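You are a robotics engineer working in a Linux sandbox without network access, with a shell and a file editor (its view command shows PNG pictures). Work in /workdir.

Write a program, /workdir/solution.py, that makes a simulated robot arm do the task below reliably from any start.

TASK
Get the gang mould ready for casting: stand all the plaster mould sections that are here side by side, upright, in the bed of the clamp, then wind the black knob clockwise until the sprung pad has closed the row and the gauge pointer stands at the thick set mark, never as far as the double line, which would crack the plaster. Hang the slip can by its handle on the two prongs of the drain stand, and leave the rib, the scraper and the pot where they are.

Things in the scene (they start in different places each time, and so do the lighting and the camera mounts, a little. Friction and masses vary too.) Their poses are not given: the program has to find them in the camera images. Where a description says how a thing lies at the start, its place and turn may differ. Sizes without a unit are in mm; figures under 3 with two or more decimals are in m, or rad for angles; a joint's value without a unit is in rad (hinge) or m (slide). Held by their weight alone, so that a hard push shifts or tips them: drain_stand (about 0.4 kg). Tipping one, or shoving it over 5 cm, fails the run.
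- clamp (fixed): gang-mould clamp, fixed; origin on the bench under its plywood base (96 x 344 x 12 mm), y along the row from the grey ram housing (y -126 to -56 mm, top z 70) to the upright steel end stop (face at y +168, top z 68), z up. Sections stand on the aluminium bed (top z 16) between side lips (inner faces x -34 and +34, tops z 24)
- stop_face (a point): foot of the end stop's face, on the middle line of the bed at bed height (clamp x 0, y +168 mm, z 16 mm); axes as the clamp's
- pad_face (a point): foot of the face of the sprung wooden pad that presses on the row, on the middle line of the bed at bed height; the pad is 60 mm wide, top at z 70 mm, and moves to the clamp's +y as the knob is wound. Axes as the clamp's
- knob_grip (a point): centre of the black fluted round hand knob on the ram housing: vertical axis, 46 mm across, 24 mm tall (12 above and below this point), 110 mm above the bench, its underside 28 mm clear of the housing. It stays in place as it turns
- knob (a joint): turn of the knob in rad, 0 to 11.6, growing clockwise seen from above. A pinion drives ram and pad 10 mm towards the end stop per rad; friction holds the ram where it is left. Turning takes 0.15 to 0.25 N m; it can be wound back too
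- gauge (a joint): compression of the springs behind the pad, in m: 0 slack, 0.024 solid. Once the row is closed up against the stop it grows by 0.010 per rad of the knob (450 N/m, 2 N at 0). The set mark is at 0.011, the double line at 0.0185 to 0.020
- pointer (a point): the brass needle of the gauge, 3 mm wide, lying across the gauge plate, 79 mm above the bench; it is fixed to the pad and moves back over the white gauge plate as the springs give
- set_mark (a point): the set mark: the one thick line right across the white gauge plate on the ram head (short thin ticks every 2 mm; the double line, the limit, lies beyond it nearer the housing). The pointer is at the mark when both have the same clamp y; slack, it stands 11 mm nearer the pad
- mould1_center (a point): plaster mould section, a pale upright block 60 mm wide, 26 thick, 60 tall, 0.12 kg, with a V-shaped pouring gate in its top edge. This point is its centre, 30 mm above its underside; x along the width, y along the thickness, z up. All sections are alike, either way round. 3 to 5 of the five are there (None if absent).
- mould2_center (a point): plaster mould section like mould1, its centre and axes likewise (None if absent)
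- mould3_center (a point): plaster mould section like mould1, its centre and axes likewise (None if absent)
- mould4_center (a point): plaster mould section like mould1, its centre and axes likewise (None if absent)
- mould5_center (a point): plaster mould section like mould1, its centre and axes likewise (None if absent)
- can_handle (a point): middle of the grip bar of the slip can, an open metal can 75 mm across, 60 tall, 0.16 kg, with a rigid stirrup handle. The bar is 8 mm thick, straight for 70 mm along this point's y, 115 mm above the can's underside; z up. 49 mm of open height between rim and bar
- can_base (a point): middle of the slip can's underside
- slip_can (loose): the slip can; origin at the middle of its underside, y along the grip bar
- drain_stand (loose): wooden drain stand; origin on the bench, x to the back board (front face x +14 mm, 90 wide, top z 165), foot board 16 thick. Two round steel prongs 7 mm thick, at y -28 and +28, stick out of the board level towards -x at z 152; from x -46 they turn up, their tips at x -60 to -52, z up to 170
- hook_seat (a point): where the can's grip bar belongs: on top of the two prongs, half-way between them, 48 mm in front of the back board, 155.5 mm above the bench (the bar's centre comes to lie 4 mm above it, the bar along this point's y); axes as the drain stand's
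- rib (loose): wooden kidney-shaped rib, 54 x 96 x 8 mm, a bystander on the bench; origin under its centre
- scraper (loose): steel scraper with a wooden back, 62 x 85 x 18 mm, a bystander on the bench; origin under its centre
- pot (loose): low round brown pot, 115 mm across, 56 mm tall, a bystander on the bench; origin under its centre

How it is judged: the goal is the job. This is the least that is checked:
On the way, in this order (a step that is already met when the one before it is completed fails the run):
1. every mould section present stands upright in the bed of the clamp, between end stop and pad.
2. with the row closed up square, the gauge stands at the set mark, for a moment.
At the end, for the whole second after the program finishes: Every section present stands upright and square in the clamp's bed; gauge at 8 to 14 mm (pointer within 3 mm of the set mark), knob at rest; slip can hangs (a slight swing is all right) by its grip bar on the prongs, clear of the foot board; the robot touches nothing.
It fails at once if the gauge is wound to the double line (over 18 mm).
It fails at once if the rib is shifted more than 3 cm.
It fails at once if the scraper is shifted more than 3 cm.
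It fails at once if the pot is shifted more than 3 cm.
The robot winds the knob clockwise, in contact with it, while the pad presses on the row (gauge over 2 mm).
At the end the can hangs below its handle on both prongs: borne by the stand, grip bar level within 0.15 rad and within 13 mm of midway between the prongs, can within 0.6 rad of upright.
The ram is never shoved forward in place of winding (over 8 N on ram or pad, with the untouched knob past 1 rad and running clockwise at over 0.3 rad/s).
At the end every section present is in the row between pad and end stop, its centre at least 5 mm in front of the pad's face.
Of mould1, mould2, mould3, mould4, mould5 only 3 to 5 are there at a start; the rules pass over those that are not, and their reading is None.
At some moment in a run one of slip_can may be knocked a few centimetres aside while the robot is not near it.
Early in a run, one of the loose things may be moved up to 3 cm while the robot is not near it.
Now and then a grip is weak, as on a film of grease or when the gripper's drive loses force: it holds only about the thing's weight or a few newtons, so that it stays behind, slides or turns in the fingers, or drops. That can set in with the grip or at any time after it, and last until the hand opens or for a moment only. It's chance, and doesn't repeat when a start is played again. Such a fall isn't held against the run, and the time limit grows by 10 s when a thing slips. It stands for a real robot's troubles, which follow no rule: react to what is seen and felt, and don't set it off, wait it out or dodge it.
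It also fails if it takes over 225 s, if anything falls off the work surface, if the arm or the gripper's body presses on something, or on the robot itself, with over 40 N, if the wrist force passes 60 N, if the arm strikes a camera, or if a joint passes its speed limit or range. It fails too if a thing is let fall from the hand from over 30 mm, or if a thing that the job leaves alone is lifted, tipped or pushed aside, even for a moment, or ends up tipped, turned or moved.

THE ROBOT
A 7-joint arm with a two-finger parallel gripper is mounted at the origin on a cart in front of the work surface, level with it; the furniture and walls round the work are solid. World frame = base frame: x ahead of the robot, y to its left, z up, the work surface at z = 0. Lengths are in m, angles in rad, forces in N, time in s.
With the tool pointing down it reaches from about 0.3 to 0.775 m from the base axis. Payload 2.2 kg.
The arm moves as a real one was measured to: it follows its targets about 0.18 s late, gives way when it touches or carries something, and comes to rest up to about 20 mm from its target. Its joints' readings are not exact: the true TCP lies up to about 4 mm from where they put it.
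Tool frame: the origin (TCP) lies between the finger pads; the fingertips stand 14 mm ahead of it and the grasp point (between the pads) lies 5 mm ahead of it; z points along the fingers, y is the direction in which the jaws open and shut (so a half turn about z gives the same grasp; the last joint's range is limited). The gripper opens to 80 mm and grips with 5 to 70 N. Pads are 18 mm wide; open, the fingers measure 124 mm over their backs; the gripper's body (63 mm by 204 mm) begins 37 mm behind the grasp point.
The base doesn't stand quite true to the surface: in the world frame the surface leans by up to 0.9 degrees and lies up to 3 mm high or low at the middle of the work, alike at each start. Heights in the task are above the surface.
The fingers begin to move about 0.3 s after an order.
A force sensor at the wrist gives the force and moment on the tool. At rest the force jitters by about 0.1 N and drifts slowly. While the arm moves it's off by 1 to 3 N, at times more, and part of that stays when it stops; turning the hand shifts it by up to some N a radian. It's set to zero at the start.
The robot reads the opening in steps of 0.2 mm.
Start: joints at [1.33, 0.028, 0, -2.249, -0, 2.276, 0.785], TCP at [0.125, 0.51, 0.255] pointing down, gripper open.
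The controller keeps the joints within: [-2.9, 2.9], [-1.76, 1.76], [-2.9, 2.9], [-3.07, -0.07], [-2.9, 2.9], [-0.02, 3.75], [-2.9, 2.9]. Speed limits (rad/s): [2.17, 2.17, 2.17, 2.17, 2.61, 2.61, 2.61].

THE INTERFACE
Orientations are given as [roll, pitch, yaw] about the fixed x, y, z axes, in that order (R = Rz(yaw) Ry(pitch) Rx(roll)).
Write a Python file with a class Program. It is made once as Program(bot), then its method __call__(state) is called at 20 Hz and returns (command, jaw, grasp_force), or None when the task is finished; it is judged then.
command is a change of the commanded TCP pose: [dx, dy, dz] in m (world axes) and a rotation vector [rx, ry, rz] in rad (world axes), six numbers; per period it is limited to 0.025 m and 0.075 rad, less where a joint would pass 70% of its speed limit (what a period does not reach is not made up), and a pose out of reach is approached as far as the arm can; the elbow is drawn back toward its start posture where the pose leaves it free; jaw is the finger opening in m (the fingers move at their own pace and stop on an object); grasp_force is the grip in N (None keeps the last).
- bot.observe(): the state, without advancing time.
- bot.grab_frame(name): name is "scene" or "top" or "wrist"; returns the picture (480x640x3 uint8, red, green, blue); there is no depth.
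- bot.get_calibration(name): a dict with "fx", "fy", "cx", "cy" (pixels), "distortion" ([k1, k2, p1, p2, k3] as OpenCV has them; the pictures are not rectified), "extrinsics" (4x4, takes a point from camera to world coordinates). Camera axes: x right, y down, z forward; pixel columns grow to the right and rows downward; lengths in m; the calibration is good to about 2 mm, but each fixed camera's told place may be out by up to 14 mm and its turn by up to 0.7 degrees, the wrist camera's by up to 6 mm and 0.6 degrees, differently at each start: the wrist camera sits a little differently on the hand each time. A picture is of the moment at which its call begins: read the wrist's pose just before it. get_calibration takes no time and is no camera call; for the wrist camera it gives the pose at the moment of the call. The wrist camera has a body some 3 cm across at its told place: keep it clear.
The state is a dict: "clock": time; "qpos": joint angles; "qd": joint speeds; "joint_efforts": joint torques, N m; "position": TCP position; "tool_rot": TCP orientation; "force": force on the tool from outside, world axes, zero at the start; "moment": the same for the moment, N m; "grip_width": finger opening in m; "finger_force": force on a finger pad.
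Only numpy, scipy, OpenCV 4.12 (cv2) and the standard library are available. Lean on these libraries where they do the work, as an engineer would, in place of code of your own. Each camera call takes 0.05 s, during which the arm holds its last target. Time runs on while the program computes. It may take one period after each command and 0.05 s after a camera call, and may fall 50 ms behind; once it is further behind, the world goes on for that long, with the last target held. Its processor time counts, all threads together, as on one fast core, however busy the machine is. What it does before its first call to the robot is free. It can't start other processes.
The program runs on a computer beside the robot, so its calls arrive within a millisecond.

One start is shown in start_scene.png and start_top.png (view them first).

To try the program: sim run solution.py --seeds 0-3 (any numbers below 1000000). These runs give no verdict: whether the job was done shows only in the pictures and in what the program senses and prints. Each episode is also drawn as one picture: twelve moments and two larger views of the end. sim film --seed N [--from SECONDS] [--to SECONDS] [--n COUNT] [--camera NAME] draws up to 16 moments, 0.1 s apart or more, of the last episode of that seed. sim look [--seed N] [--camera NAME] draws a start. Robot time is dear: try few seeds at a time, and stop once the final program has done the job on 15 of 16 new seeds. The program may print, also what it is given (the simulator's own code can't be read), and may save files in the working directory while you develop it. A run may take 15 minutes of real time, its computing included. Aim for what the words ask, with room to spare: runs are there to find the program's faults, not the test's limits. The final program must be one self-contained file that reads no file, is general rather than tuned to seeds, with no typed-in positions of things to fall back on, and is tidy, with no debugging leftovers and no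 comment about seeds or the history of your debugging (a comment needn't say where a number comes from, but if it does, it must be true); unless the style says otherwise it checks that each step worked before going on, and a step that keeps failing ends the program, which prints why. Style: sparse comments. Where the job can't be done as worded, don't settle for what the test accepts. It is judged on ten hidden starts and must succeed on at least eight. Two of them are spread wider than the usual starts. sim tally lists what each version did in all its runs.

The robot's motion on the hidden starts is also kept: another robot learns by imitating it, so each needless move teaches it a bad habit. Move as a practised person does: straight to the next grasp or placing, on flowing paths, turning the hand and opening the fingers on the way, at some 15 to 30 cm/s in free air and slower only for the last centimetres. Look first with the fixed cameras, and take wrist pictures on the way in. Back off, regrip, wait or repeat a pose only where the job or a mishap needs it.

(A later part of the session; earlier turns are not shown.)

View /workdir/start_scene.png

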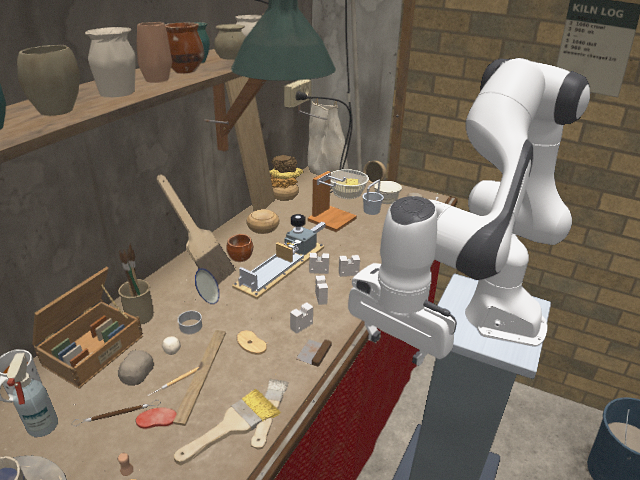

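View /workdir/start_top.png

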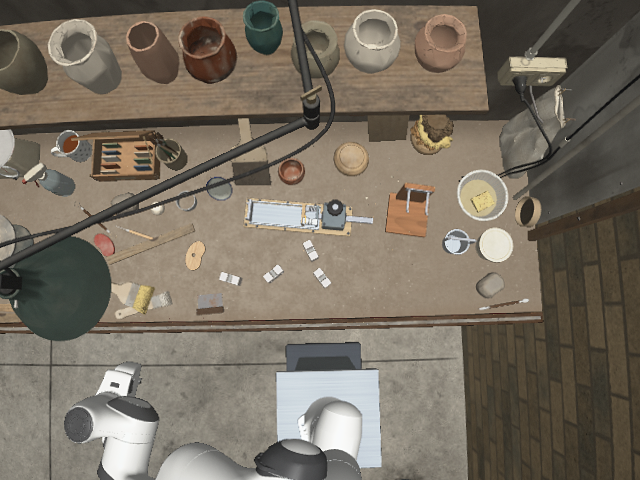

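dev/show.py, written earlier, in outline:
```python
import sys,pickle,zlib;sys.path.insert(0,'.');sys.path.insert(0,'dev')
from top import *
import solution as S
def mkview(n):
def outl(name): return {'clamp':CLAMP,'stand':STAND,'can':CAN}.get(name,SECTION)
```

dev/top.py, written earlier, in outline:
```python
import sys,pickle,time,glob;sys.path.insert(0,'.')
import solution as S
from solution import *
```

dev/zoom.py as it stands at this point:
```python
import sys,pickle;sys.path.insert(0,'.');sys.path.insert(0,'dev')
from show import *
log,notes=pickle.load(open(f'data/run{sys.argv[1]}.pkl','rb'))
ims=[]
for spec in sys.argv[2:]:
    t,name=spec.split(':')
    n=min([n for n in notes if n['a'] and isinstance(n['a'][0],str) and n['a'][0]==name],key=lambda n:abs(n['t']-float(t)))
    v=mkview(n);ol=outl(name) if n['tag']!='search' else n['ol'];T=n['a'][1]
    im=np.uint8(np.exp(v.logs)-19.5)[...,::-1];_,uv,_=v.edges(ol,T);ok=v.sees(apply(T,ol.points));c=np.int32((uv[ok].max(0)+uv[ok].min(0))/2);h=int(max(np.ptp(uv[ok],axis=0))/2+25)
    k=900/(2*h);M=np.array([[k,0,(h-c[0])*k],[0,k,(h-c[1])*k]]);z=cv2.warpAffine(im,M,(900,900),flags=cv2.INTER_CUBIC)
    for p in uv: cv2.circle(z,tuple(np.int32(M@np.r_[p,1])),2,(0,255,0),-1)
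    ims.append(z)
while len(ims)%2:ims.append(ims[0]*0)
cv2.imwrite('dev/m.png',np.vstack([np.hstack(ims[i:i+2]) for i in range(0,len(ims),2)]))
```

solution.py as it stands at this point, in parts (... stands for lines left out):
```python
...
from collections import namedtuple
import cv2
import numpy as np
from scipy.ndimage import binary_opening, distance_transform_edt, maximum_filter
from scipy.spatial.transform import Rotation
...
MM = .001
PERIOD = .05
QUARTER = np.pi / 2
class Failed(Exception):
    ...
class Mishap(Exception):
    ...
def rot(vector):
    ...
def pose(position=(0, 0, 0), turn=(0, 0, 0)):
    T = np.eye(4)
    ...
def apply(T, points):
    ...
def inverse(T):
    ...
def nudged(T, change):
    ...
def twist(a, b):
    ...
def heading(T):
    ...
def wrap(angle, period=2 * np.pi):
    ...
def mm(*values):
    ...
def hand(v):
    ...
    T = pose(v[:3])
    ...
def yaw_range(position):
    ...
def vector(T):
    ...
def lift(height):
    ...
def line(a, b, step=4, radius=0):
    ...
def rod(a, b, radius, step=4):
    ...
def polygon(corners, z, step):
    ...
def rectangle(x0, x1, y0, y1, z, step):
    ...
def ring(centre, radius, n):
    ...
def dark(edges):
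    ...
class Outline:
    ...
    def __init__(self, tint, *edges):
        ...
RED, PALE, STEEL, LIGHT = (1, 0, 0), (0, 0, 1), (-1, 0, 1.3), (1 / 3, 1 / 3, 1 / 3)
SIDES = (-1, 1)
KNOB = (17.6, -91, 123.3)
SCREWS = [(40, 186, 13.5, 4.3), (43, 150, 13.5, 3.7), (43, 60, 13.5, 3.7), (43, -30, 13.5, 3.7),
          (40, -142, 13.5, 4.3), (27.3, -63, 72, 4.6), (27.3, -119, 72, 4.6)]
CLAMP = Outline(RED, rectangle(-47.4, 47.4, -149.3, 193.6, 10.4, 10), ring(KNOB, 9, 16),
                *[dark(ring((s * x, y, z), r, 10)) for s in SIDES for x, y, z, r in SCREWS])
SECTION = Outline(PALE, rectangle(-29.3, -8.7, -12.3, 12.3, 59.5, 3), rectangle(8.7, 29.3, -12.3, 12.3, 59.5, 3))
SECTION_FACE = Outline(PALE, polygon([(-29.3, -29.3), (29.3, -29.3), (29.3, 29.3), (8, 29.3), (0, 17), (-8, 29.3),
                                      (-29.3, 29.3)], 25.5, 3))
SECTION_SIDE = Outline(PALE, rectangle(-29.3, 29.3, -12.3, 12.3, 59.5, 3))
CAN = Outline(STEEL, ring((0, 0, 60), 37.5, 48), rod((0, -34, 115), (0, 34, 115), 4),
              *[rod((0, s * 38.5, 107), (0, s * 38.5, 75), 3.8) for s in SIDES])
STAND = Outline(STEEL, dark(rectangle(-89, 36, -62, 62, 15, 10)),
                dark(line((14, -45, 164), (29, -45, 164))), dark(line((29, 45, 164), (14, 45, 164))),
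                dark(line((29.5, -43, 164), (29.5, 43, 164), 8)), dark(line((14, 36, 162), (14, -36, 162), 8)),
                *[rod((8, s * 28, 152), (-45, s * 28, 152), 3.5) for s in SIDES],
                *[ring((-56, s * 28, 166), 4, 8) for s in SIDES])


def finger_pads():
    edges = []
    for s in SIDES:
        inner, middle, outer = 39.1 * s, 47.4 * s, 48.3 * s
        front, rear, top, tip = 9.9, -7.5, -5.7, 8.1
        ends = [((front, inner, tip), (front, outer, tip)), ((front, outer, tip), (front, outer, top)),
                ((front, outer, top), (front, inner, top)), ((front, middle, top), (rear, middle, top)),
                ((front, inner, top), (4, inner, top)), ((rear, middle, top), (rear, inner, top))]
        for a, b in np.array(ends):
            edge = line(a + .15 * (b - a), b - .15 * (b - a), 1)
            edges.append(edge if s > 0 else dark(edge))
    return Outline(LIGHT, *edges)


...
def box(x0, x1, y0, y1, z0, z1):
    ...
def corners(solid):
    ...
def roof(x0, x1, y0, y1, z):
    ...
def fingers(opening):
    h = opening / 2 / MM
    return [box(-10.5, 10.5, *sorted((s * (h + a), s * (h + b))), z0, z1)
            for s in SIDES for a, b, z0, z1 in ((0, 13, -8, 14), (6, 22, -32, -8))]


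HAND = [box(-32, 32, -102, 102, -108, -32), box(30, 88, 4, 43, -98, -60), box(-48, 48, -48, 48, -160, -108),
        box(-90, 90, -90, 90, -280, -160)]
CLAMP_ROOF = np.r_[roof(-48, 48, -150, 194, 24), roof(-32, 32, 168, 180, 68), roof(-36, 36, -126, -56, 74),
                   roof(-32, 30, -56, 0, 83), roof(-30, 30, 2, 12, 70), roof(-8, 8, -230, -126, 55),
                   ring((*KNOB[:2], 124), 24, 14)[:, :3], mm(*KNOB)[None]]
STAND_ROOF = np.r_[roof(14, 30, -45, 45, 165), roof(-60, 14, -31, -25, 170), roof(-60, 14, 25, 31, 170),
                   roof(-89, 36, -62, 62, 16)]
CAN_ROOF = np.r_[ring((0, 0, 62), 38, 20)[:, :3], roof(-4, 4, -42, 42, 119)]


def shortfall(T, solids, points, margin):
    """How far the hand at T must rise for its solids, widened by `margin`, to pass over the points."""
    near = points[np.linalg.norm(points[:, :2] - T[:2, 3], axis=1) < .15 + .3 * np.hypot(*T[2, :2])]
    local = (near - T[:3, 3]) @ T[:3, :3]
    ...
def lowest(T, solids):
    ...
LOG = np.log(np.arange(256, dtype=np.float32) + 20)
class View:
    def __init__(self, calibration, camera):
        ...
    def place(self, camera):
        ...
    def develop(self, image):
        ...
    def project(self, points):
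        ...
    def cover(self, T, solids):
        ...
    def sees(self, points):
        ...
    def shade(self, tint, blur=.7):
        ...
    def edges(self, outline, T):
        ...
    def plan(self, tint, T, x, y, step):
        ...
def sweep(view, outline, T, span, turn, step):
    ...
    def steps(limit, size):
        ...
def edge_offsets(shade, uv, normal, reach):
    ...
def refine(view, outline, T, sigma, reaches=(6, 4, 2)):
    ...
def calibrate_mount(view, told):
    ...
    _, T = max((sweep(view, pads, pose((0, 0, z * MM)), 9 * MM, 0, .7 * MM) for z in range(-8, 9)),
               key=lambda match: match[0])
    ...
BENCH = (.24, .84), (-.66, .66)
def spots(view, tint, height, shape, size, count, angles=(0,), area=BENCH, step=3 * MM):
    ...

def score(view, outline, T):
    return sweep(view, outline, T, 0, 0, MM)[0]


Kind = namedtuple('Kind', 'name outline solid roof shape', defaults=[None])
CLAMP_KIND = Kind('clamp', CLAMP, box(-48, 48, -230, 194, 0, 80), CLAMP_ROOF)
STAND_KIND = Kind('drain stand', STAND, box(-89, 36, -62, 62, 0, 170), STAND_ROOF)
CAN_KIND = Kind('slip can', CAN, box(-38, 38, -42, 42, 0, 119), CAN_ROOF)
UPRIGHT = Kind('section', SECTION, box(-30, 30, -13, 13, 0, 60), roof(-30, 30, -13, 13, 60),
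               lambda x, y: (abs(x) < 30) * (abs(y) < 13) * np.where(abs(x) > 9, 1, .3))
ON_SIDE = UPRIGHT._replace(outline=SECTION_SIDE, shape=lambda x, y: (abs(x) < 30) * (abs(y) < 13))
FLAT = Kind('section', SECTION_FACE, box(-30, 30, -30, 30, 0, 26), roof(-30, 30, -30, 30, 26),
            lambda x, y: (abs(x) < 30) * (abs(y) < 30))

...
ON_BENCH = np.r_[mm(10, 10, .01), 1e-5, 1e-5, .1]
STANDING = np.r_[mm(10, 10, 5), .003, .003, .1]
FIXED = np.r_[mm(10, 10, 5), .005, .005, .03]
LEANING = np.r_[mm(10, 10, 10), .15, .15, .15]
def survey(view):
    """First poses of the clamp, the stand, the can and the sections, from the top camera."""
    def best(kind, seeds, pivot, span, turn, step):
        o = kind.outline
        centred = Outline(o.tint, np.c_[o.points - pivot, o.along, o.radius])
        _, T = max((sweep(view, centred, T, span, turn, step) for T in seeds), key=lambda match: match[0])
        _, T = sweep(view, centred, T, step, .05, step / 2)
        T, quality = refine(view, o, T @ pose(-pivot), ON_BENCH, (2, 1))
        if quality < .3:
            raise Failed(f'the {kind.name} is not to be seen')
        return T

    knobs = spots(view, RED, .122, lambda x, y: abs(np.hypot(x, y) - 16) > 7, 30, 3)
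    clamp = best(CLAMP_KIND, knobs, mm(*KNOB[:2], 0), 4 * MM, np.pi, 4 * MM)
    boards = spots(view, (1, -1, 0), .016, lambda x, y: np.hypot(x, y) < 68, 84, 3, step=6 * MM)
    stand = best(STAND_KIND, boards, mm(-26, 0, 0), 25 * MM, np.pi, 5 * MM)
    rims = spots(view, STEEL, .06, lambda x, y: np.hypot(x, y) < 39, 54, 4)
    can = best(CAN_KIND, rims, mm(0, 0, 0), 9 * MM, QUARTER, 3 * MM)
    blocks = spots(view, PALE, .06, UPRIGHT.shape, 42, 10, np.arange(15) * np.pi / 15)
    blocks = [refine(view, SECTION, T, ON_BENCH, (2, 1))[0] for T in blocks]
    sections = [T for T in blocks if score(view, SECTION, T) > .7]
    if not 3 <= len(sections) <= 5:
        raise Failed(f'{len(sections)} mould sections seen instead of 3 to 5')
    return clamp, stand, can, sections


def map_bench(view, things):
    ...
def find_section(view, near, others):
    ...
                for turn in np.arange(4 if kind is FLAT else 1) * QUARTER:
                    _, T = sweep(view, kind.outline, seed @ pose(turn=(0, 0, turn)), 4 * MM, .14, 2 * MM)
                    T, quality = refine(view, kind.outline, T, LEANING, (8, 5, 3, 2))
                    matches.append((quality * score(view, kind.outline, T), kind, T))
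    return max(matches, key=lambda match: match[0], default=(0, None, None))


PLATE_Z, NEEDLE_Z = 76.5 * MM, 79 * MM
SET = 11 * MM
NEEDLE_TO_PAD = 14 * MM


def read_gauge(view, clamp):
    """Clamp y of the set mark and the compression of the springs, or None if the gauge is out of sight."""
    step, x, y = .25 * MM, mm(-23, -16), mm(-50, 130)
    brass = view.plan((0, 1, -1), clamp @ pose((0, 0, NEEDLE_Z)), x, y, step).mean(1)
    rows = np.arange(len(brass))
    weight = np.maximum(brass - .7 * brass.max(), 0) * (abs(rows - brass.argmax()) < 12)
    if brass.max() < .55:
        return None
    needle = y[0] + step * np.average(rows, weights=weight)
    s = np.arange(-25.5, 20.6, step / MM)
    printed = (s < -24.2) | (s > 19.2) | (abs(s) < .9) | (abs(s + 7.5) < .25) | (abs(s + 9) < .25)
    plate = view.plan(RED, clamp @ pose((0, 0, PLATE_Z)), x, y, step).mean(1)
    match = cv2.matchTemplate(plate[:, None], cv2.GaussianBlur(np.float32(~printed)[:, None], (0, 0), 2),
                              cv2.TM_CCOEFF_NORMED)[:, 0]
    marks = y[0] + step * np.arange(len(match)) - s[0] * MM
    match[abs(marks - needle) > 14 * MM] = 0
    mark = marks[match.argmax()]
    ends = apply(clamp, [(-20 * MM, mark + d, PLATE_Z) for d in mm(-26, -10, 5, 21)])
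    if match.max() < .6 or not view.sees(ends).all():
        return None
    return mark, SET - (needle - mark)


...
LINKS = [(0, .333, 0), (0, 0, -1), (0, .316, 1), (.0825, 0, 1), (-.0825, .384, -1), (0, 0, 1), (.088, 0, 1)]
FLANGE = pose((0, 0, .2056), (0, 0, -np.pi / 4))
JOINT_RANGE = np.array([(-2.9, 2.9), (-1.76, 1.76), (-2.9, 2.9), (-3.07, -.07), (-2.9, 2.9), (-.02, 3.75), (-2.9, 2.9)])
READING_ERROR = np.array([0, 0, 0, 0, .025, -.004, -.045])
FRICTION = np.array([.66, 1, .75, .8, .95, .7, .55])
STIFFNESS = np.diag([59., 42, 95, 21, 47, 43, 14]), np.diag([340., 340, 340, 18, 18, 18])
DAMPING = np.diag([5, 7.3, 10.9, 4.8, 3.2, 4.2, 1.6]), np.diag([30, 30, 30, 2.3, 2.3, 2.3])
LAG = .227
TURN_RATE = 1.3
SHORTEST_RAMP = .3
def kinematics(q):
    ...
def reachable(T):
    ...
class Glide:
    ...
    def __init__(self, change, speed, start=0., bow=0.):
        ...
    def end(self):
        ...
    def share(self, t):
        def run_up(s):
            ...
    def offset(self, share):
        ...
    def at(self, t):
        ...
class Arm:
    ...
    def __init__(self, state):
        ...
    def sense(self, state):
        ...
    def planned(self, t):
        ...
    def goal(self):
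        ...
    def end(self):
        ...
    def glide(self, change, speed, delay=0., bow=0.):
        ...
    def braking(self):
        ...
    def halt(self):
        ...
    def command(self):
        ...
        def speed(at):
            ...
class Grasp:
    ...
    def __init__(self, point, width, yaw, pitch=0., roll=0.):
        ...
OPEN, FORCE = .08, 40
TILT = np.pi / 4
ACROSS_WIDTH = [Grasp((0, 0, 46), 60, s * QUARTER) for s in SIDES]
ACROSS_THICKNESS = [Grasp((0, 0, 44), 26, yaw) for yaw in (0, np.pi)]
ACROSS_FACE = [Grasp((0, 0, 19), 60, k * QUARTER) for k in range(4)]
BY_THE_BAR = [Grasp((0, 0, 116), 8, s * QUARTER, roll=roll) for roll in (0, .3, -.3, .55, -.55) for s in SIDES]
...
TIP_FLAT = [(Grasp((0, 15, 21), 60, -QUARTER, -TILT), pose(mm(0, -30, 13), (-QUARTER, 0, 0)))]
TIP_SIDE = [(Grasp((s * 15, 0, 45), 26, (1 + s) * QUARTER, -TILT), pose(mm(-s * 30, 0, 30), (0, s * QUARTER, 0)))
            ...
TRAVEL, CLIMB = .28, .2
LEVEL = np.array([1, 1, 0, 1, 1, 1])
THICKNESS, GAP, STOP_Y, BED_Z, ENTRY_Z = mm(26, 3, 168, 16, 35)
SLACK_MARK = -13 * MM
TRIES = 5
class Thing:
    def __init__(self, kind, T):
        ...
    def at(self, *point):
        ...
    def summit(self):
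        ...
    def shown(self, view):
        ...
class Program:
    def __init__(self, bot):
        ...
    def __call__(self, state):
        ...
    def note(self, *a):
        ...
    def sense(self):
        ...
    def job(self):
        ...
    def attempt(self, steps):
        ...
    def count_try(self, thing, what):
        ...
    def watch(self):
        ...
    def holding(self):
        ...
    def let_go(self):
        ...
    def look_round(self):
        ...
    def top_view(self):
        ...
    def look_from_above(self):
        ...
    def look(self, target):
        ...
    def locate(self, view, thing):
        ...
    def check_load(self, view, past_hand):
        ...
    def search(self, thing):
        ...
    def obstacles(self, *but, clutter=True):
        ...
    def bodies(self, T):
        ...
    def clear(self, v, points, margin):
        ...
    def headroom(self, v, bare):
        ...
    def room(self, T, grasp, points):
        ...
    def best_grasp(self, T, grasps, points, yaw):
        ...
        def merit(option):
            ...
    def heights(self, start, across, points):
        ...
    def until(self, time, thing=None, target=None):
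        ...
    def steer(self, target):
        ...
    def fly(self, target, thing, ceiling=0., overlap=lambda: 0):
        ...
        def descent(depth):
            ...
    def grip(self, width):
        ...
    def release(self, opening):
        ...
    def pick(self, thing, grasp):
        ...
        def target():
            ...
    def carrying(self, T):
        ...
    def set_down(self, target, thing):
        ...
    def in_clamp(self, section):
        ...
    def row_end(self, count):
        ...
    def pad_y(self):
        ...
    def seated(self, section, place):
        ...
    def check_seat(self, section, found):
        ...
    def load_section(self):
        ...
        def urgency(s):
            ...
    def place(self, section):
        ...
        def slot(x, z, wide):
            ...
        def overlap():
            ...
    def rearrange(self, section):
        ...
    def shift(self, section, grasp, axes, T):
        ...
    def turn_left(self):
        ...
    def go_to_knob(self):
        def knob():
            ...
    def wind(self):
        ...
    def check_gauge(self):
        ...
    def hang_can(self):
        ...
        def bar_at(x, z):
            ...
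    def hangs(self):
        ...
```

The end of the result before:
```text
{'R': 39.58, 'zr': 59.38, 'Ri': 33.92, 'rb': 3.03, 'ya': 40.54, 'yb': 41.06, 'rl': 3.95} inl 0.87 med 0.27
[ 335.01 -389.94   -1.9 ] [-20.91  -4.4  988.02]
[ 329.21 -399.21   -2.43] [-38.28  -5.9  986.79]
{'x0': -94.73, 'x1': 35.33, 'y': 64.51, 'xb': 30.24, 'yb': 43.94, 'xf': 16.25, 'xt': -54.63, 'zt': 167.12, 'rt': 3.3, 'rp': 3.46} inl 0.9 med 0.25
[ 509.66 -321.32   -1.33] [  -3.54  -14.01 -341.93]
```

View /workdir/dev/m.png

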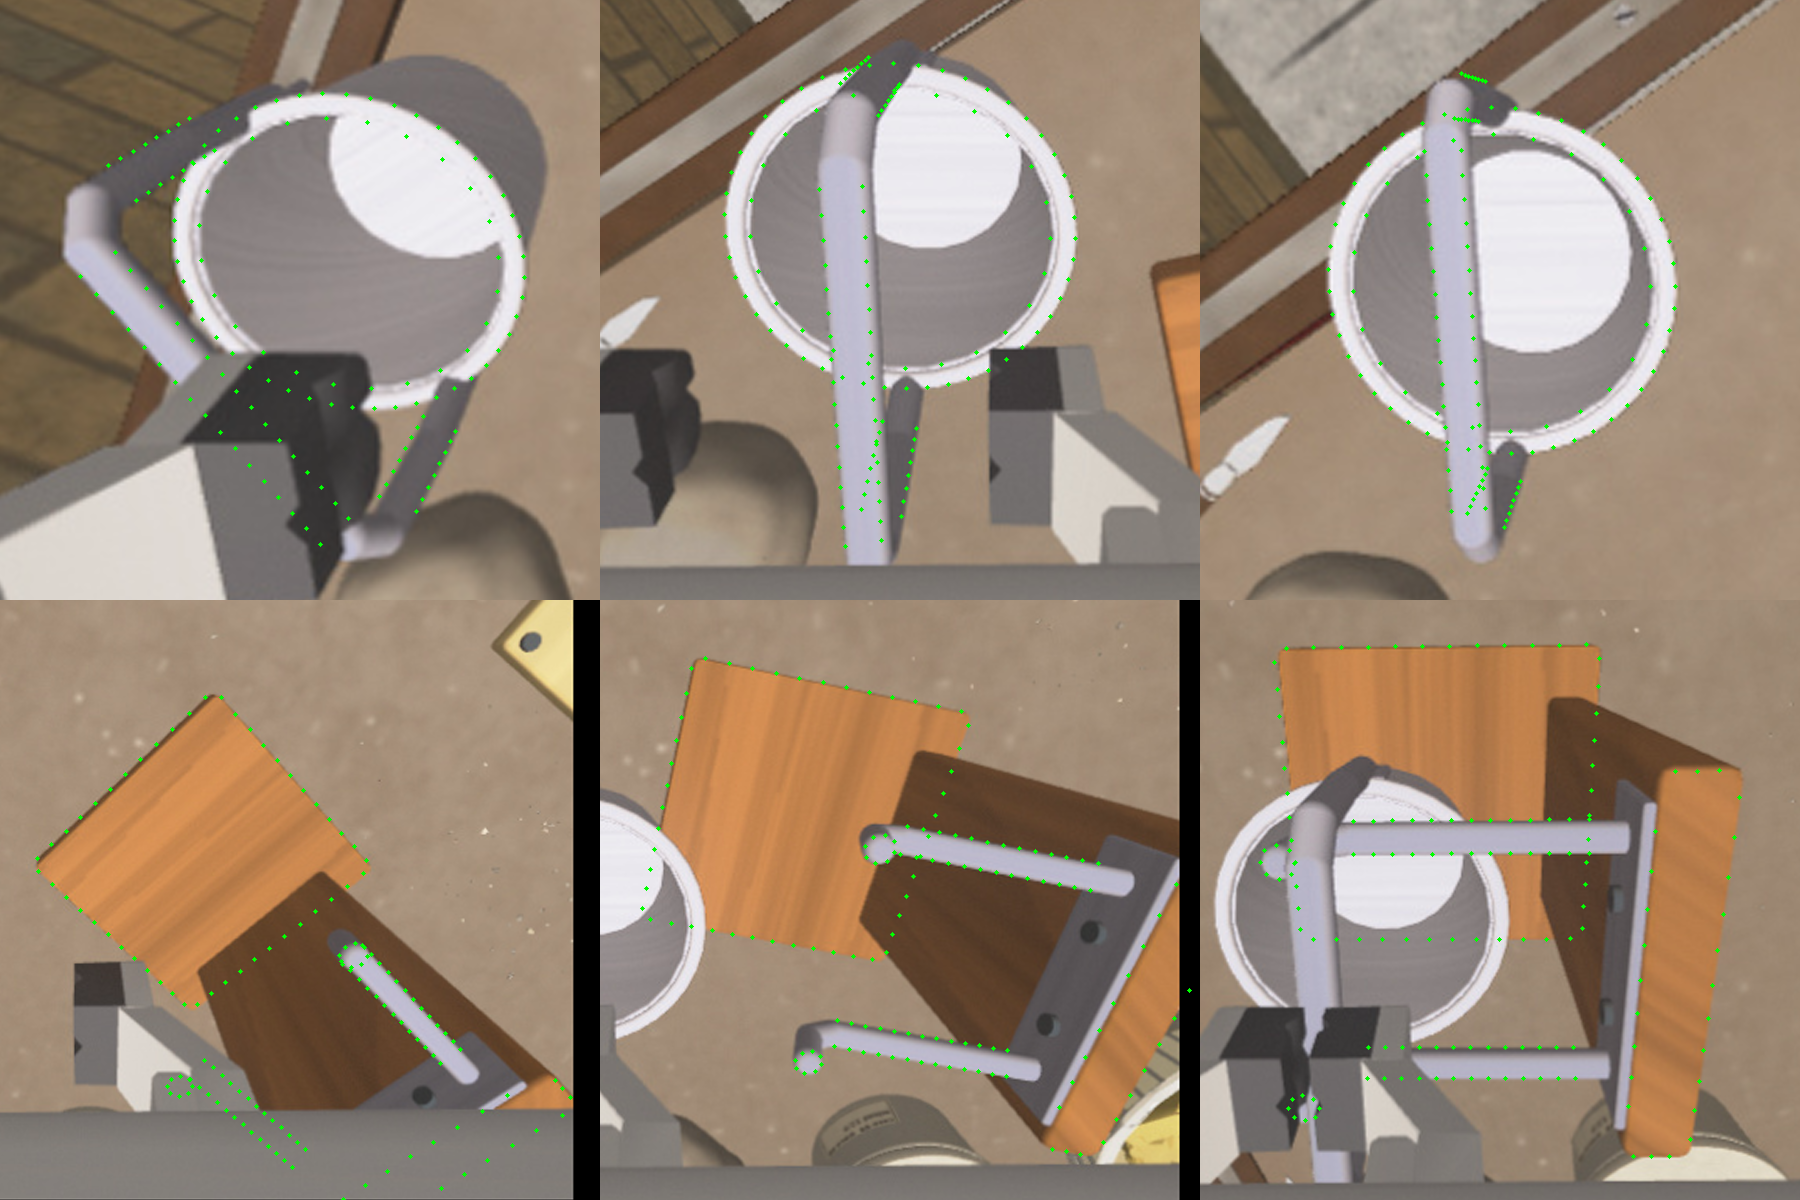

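```bash
cd /workdir && cat > dev/plot.py <<'E'
import sys,pickle;sys.path.insert(0,'.');sys.path.insert(0,'dev')
from show import *
log,notes=pickle.load(open(f'data/run{sys.argv[1]}.pkl','rb'))
a,b=(float(sys.argv[2]),float(sys.argv[3])) if len(sys.argv)>3 else (0,log[-1]['st']['clock'])
L=[l for l in log if a<=l['st']['clock']<=b];t=np.array([l['st']['clock'] for l in L])
V=np.array([kinematics(l['st']['qpos'])[1]@l['st']['qd'] for l in L])
rows=[('speed cm/s, yawrate*10',np.c_[np.linalg.norm(V[:,:3],axis=1)*100,V[:,5]*10],-15,35),('z mm, width',np.array([[l['pose'][2,3]*1e3,l['st']['grip_width']*1e3,l['st']['finger_force']] for l in L]),0,260),
('err mm',np.array([l['err'][:3]*1e3 for l in L]),-10,10),('err mrad',np.array([l['err'][3:]*1e3 for l in L]),-60,60),('F',np.array([l['st']['force'] for l in L]),-15,15),('M',np.array([l['st']['moment'] for l in L]),-1,1)]
W,H=1800,190;im=np.full((H*len(rows),W,3),255,np.uint8);X=(t-a)/(b-a)*W
for i,(name,Y,lo,hi) in enumerate(rows):
    y=lambda v:i*H+H-5-(np.clip(v,lo,hi)-lo)/(hi-lo)*(H-10)
    for s in np.arange(np.ceil(a),b,1 if b-a<30 else 5): x=int((s-a)/(b-a)*W);cv2.line(im,(x,i*H),(x,i*H+H),(220,220,220));cv2.putText(im,f'{s:.0f}',(x,i*H+H-3),0,.35,(0,0,0))
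    cv2.line(im,(0,int(y(0))),(W,int(y(0))),(150,150,150));cv2.line(im,(0,i*H),(W,i*H),(0,0,0));cv2.putText(im,f'{name} {lo}..{hi}',(5,i*H+14),0,.45,(0,0,0))
    for k in range(Y.shape[1]): cv2.polylines(im,[np.int32(np.c_[X,y(Y[:,k])])],False,[(0,0,220),(0,160,0),(220,0,0)][k],1,cv2.LINE_AA)
cv2.imwrite('dev/p.png',im)
E
python3 dev/plot.py 4
```

View /workdir/dev/p.png

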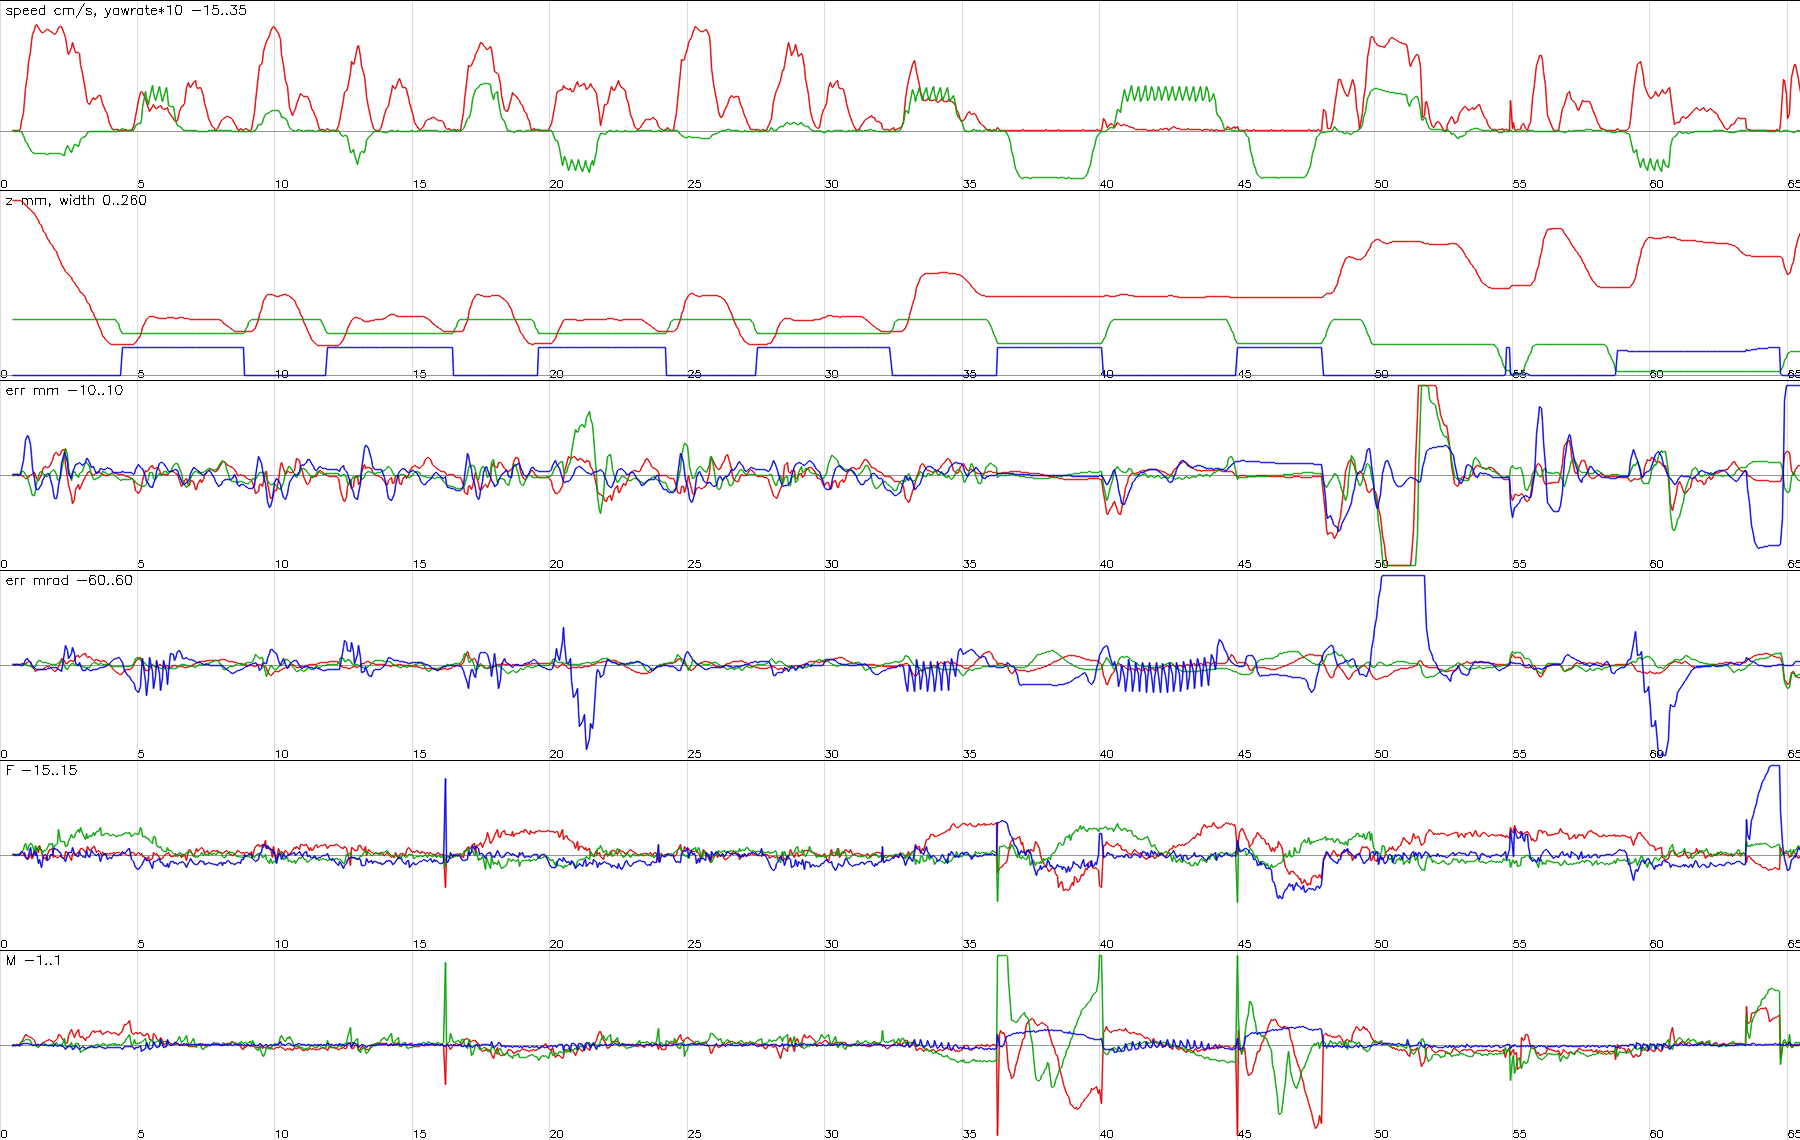

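```bash
cd /workdir && cat > dev/gv.py <<'E'
import sys,pickle;sys.path.insert(0,'.');sys.path.insert(0,'dev')
from show import *
log,notes=pickle.load(open(f'data/run4.pkl','rb'));n=notes[-1];K=n['K'];print(K,n['mount'])
c=dict(fx=K[0,0],fy=K[1,1],cx=K[0,2],cy=K[1,2],distortion=n['dist'])
for mark in (-15.6,24,50,76):
  for yaw in np.arange(-2,3.6,.4):
    out=[]
    for dy in (0,30,60):
      r=None
      for z in range(115,400,5):
        tool=hand([*mm(17.6,-91+dy,z),yaw,0,0]);v=View(c,tool@n['mount']);v.cover(tool,[box(-30,16,-102,102,-40,-32)]+fingers(.076))
        if v.sees(np.array([mm(-20,mark+d,75) for d in (-26,-10,5,21)])).all(): r=z;break
      out.append(r)
    print(mark,round(yaw,1),out)
# parallax
for pz in (76.5,75.5,75,74.5):
  S.PLATE_Z=pz*MM
  print(pz,np.array([read_gauge(mkview(n),n['clamp']) or (0,0) for n in notes if n['tag']=='gauge' and n['a'][0]]).T*1000)
E
python3 dev/gv.py
```

```text
[[340.7   0.  324.2]
 [  0.  340.7 243.3]
 [  0.    0.    1. ]] [[-0.  -0.9 -0.3  0.1]
 [ 1.  -0.  -0.   0. ]
 [-0.  -0.3  0.9 -0.1]
 [ 0.   0.   0.   1. ]]
-15.6 -2.0 [230, 185, 140]
-15.6 -1.6 [155, 125, 115]
-15.6 -1.2 [165, 135, 115]
-15.6 -0.8 [155, 135, 115]
-15.6 -0.4 [130, 120, 115]
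-15.6 -0.0 [175, 135, 115]
-15.6 0.4 [125, 130, 115]
-15.6 0.8 [115, 115, 115]
-15.6 1.2 [115, 115, 115]
-15.6 1.6 [115, 115, 115]
-15.6 2.0 [115, 115, 115]
-15.6 2.4 [115, 115, 115]
-15.6 2.8 [115, 115, 115]
-15.6 3.2 [115, 115, 115]
24 -2.0 [295, 245, 200]
24 -1.6 [195, 165, 135]
24 -1.2 [200, 170, 145]
24 -0.8 [185, 160, 140]
24 -0.4 [205, 135, 125]
24 -0.0 [175, 175, 150]
24 0.4 [160, 130, 130]
24 0.8 [160, 125, 115]
24 1.2 [145, 115, 115]
24 1.6 [230, 125, 115]
24 2.0 [235, 145, 115]
24 2.4 [170, 115, 115]
24 2.8 [115, 115, 115]
24 3.2 [115, 115, 115]
50 -2.0 [335, 285, 240]
50 -1.6 [220, 190, 160]
50 -1.2 [225, 195, 170]
50 -0.8 [200, 180, 160]
50 -0.4 [245, 200, 135]
50 -0.0 [165, 175, 175]
50 0.4 [190, 155, 130]
50 0.8 [185, 155, 125]
50 1.2 [230, 130, 115]
50 1.6 [315, 215, 115]
50 2.0 [320, 225, 130]
50 2.4 [230, 160, 115]
50 2.8 [135, 115, 115]
50 3.2 [145, 115, 115]
76 -2.0 [375, 325, 280]
76 -1.6 [245, 215, 185]
76 -1.2 [245, 220, 190]
76 -0.8 [220, 200, 180]
76 -0.4 [285, 240, 195]
76 -0.0 [195, 175, 175]
76 0.4 [220, 185, 150]
76 0.8 [210, 180, 150]
76 1.2 [310, 215, 125]
76 1.6 [None, 305, 200]
76 2.0 [None, 305, 210]
76 2.4 [290, 220, 150]
76 2.8 [165, 130, 115]
76 3.2 [175, 140, 115]
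76.5 [[-14.5 -15.  -15.2 -15.8 -16.  -16.5 -16.5 -16.8 -16.8  21.2  21.2  21.2  49.2]
 [  0.9   0.5   0.4  -0.   -0.3  -0.9  -1.   -1.1  -1.1  -1.2  -1.2  -1.5  10.5]]
75.5 [[-15.2 -15.5 -15.8 -15.8 -16.  -16.  -16.  -16.2 -16.2  21.8  21.8  22.    0. ]
 [  0.2   0.   -0.1  -0.   -0.3  -0.4  -0.5  -0.6  -0.6  -0.7  -0.7  -0.8   0. ]]
75 [[-15.8 -15.8 -16.  -16.  -16.  -16.  -15.8 -16.  -16.   22.   22.   22.5   0. ]
 [ -0.3  -0.2  -0.4  -0.3  -0.3  -0.4  -0.3  -0.3  -0.4  -0.4  -0.4  -0.3   0. ]]
74.5 [[-16.2 -16.  -16.2 -16.  -16.  -15.8 -15.5 -15.8 -15.8  22.2  22.5  23.    0. ]
 [ -0.8  -0.5  -0.6  -0.3  -0.3  -0.1  -0.   -0.1  -0.1  -0.2   0.1   0.2   0. ]]
```

```bash
cd /workdir && cat > dev/pl.py <<'E'
import sys,pickle;sys.path.insert(0,'.');sys.path.insert(0,'dev')
from top import *
ims=[]
for k in range(24):
    d=pickle.load(open(f'data/start{k}.pkl','rb'));c,im=d['top'];v=View(c,c['extrinsics']).develop(im)
    cl,st,can,secs=survey(v)
    step=.5*MM;y=mm(-60,130)
    p=np.dstack([v.plan(t,cl@pose((0,0,.075)),mm(-40,40),y,step) for t in np.eye(3)[::-1]]);ims.append(np.uint8(np.exp(p)-20))
    prof=v.plan(RED,cl@pose((0,0,.075)),mm(-23,-5),y,step).mean(1)
    s=np.arange(-28,23,step/MM);tm=np.float32((s>-24.2)&(s<19.2)&(abs(s)>.9))
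    m=cv2.matchTemplate(prof[:,None],cv2.GaussianBlur(tm[:,None],(0,0),3),cv2.TM_CCOEFF_NORMED)[:,0]
    print(k,(y[0]+step*m.argmax()-s[0]*MM)*1000,m.max().round(2))
cv2.imwrite('dev/m.png',np.vstack([np.hstack(ims[:12]),np.hstack(ims[12:])]))
E
python3 dev/pl.py | tr '\n' ';'
```

View /workdir/dev/m.png

```text
0 -12.999999999999995 0.79;1 35.0 0.68;2 -15.499999999999996 0.66;3 -27.0 0.6;4 36.00000000000001 0.68;5 -20.5 0.69;6 -13.999999999999995 0.65;7 -18.5 0.7;8 34.5 0.61;9 37.00000000000001 0.68;10 35.0 0.66;11 -20.5 0.66;12 -18.5 0.81;13 29.0 0.66;14 36.50000000000001 0.74;15 -14.999999999999996 0.79;16 -13.999999999999995 0.88;17 33.5 0.63;18 -10.499999999999991 0.76;19 -18.5 0.77;20 35.0 0.66;21 -14.999999999999996 0.59;22 36.00000000000001 0.68;23 37.00000000000001 0.7;
```

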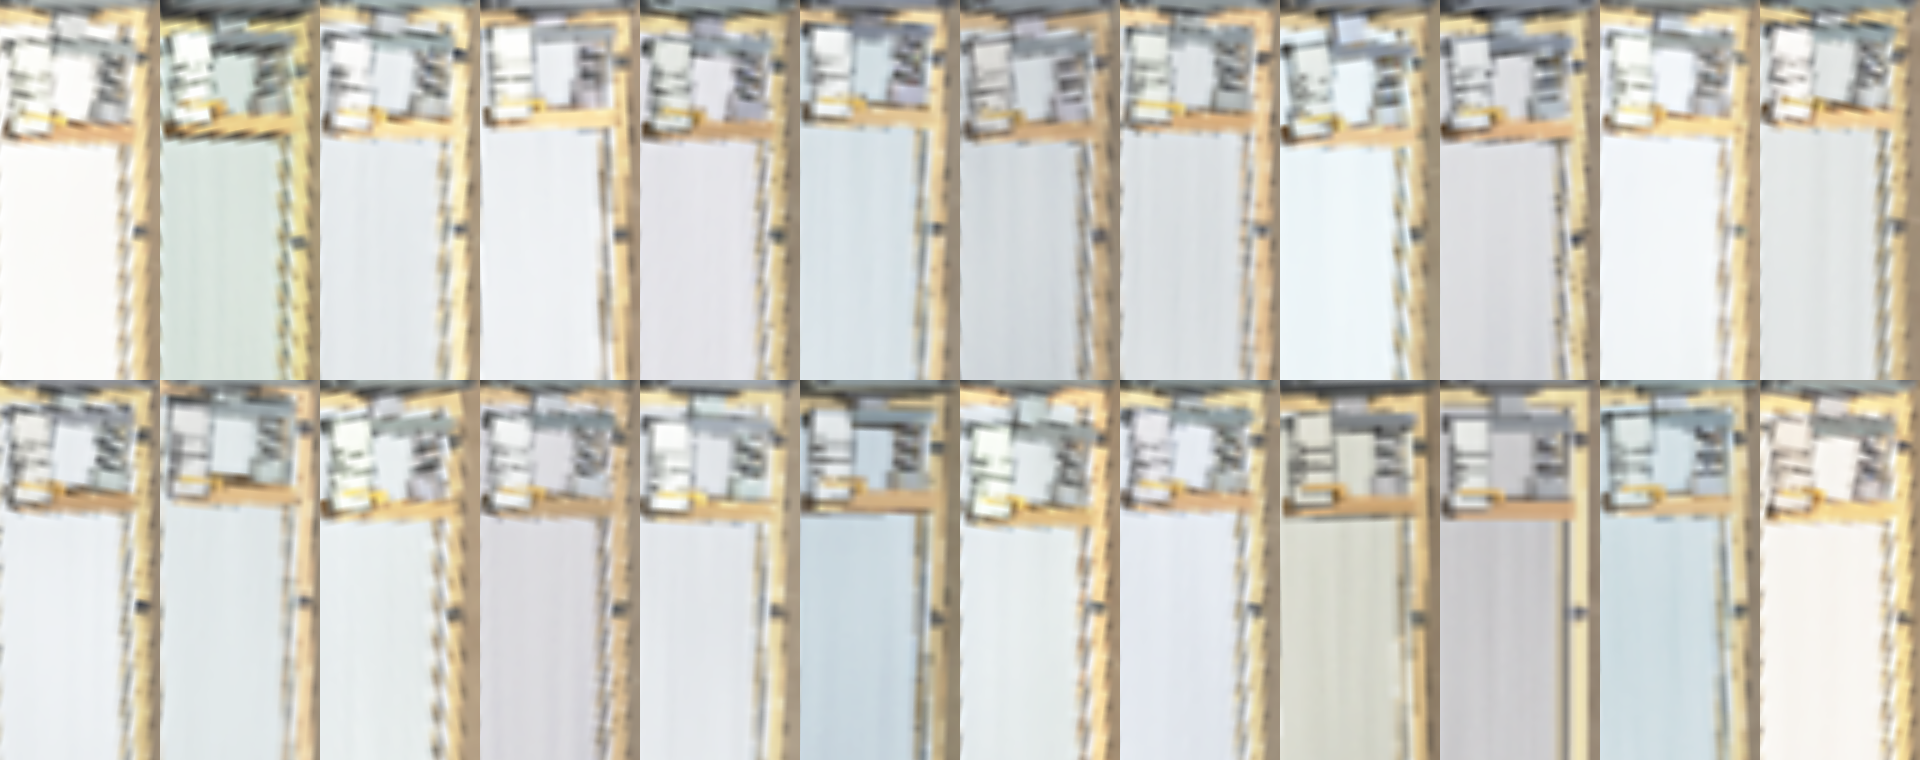

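```bash
cd /workdir && cp solution.py dev/v2.py && python3 - <<'E'
s=open('solution.py').read()
def rep(a,b,n=1):
    global s
    assert s.count(a)>=1,a
    assert n==0 or s.count(a)==n,(a,s.count(a))
    s=s.replace(a,b)
def between(a,b,new):
    global s
    i=s.index(a);j=s.index(b,i);s=s[:i]+new+s[j:]
between("CAN = Outline(","def finger_pads","""CAN = Outline(STEEL, ring((0, 0, 59.4), 39.6, 48), dark(ring((0, 0, 59.4), 33.9, 24)),
              rod((0, -34, 115), (0, 34, 115), 3.3), *[rod((0, s * 41, 100), (0, s * 40.5, 70), 4, 6) for s in SIDES])
STAND = Outline(STEEL, dark(rectangle(-94.7, 35.3, -64.5, 64.5, 15, 10)),
                dark(line((16, -44, 164), (28, -44, 164))), dark(line((28, 44, 164), (16, 44, 164))),
                dark(line((30.2, -43, 164), (30.2, 43, 164), 8)), dark(line((16.2, 36, 162), (16.2, -36, 162), 8)),
                *[rod((8, s * 28, 152), (-45, s * 28, 152), 3.5) for s in SIDES],
                *[ring((-54.6, s * 28, 167), 3.3, 8) for s in SIDES])


""")
rep("roof(-89, 36, -62, 62, 16)","roof(-95, 35, -65, 65, 16)")
rep("box(-89, 36, -62, 62, 0, 170)","box(-95, 35, -65, 65, 0, 170)")
rep("ring((0, 0, 62), 38, 20)[:, :3], roof(-4, 4, -42, 42, 119)","ring((0, 0, 61), 40, 20)[:, :3], roof(-4, 4, -45, 45, 119)")
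rep("box(-38, 38, -42, 42, 0, 119)","box(-40, 40, -45, 45, 0, 119)")
rep("mm(-26, 0, 0), 25 * MM","mm(-30, 0, 0), 25 * MM")
rep("PLATE_Z, NEEDLE_Z = 76.5 * MM, 79 * MM\nSET = 11 * MM\nNEEDLE_TO_PAD = 14 * MM\n",'''PLATE_Z, NEEDLE_Z, PAD_Z = mm(75, 79, 70)
SET = 11 * MM
NEEDLE_TO_PAD = 14 * MM


def find_pad(view, clamp):
    """Clamp y of the pad's face, where its wood gives way to the aluminium of the empty bed."""
    step, y = .5 * MM, mm(-20, 130)
    shade = view.plan(STEEL, clamp @ pose((0, 0, PAD_Z)), mm(-8, 18), y, step).mean(1)
    return y[0] + step * ((shade[6:] - shade[:-6]).argmax() + 3)


def plate_points(clamp, mark):
    return apply(clamp, [(-20 * MM, mark + d, PLATE_Z) for d in mm(-26, -10, 5, 21)])
''')
rep("""    ends = apply(clamp, [(-20 * MM, mark + d, PLATE_Z) for d in mm(-26, -10, 5, 21)])
    if match.max() < .6 or not view.sees(ends).all():""","""    if match.max() < .6 or not view.sees(plate_points(clamp, mark)).all():""")
open('solution.py','w').write(s)
E
cat > dev/pl.py <<'E'
import sys,pickle;sys.path.insert(0,'.');sys.path.insert(0,'dev')
from top import *
for k in range(24):
    d=pickle.load(open(f'data/start{k}.pkl','rb'));c,im=d['top'];v=View(c,c['extrinsics']).develop(im)
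    cl,st,can,secs=survey(v)
    rims = spots(v, STEEL, .06, lambda x, y: np.hypot(x, y) < 39, 54, 4)
    sc=sorted([round(float(sweep(v,CAN,T,9*MM,QUARTER,3*MM)[0]),2) for T in rims])
    boards = spots(v, (1, -1, 0), .016, lambda x, y: np.hypot(x, y) < 68, 84, 3, step=6 * MM)
    o=STAND;cen=Outline(o.tint, np.c_[o.points - mm(-30,0,0), o.along, o.radius])
    sb=sorted([round(float(sweep(v,cen,T,25*MM,np.pi,5*MM)[0]),2) for T in boards])
    print(k,round(find_pad(v,cl)*1000,1),len(secs),'can',sc,round(float(score(v,CAN,can)),2),round(refine(v,CAN,can,ON_BENCH,(1,))[1],2),can[:2,3]*1000,round(heading(can),2),'stand',sb,round(float(score(v,STAND,st)),2),round(heading(st),2))
E
python3 dev/pl.py
```

```text
0 11.5 5 can [0.07, 0.2, 0.23, 0.48] 0.48 0.69 [ 407.9 -329.1] -0.07 stand [0.07, 0.24, 0.84] 0.91 -0.19
1 8.5 4 can [0.06, 0.22, 0.24, 0.51] 0.52 0.73 [ 357.5 -277.5] 0.22 stand [0.11, 0.22, 0.85] 0.93 -0.15
2 9.0 5 can [0.05, 0.19, 0.21, 0.48] 0.49 0.67 [ 425.3 -248.8] 0.41 stand [0.08, 0.1, 0.79] 0.89 -0.12
3 4.0 5 can [0.08, 0.2, 0.26, 0.49] 0.5 0.75 [ 358. -357.] -0.2 stand [0.1, 0.17, 0.81] 0.86 0.05
4 9.5 4 can [0.11, 0.23, 0.23, 0.54] 0.54 0.75 [ 320.7 -374.4] 0.99 stand [0.09, 0.26, 0.87] 0.9 -0.35
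5 3.0 5 can [0.14, 0.22, 0.22, 0.51] 0.54 0.72 [ 364.6 -351.2] -1.15 stand [0.13, 0.28, 0.9] 0.92 -0.39
6 10.0 5 can [0.06, 0.13, 0.22, 0.51] 0.5 0.73 [ 401.7 -353.6] -0.1 stand [0.11, 0.19, 0.89] 0.9 0.1
7 5.5 3 can [0.08, 0.2, 0.2, 0.54] 0.53 0.75 [ 350.5 -306.1] -0.29 stand [0.09, 0.1, 0.93] 0.93 -0.07
8 12.5 4 can [0.18, 0.27, 0.28, 0.58] 0.59 0.79 [ 440.7 -421.4] 0.58 stand [0.09, 0.27, 0.89] 0.91 -0.45
9 10.0 4 can [0.09, 0.16, 0.24, 0.59] 0.59 0.76 [ 492.1 -393.8] 0.34 stand [0.1, 0.12, 0.91] 0.94 0.03
10 7.5 3 can [0.05, 0.2, 0.23, 0.44] 0.47 0.75 [ 460.2 -250.5] -1.53 stand [0.08, 0.24, 0.9] 0.91 -0.42
11 4.0 5 can [0.07, 0.16, 0.21, 0.47] 0.47 0.73 [ 317.5 -323.7] -0.91 stand [0.09, 0.26, 0.81] 0.9 -0.24
12 5.5 5 can [0.07, 0.19, 0.24, 0.48] 0.48 0.78 [ 464.6 -339.2] -1.18 stand [0.1, 0.28, 0.89] 0.9 -0.06
13 3.0 3 can [0.06, 0.2, 0.21, 0.48] 0.47 0.72 [ 426.1 -311.6] -1.09 stand [0.08, 0.1, 0.85] 0.92 -0.48
14 10.0 5 can [0.07, 0.2, 0.24, 0.47] 0.48 0.79 [ 472.8 -354.1] -0.82 stand [0.09, 0.28, 0.9] 0.9 0.06
15 8.5 3 can [0.08, 0.17, 0.23, 0.59] 0.59 0.74 [ 362.6 -368.9] 0.25 stand [0.12, 0.17, 0.86] 0.89 -0.29
16 10.0 5 can [0.07, 0.22, 0.23, 0.54] 0.54 0.71 [ 414.6 -251.6] 0.05 stand [0.14, 0.27, 0.86] 0.91 -0.41
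17 6.5 5 can [0.17, 0.25, 0.25, 0.53] 0.56 0.78 [ 442.4 -324.6] 0.67 stand [0.08, 0.24, 0.85] 0.86 -0.37
18 13.0 3 can [0.06, 0.17, 0.26, 0.49] 0.48 0.75 [ 405.  -383.6] 0.96 stand [0.09, 0.23, 0.77] 0.85 -0.32
19 5.5 3 can [0.14, 0.19, 0.23, 0.51] 0.51 0.74 [ 356.6 -395.4] 0.68 stand [0.12, 0.26, 0.91] 0.92 -0.1
20 6.5 3 can [0.08, 0.18, 0.23, 0.48] 0.47 0.73 [ 375.3 -285. ] -0.62 stand [0.08, 0.22, 0.87] 0.89 -0.13
21 10.0 3 can [0.08, 0.16, 0.2, 0.55] 0.58 0.82 [ 539.  -346.9] -1.23 stand [0.12, 0.12, 0.81] 0.81 0.02
22 7.5 3 can [0.12, 0.24, 0.24, 0.53] 0.56 0.75 [ 430.3 -354. ] -0.11 stand [0.08, 0.1, 0.88] 0.87 -0.08
23 10.5 5 can [0.07, 0.2, 0.24, 0.46] 0.46 0.64 [ 359.1 -302.9] -1.14 stand [0.1, 0.28, 0.89] 0.91 -0.0
```

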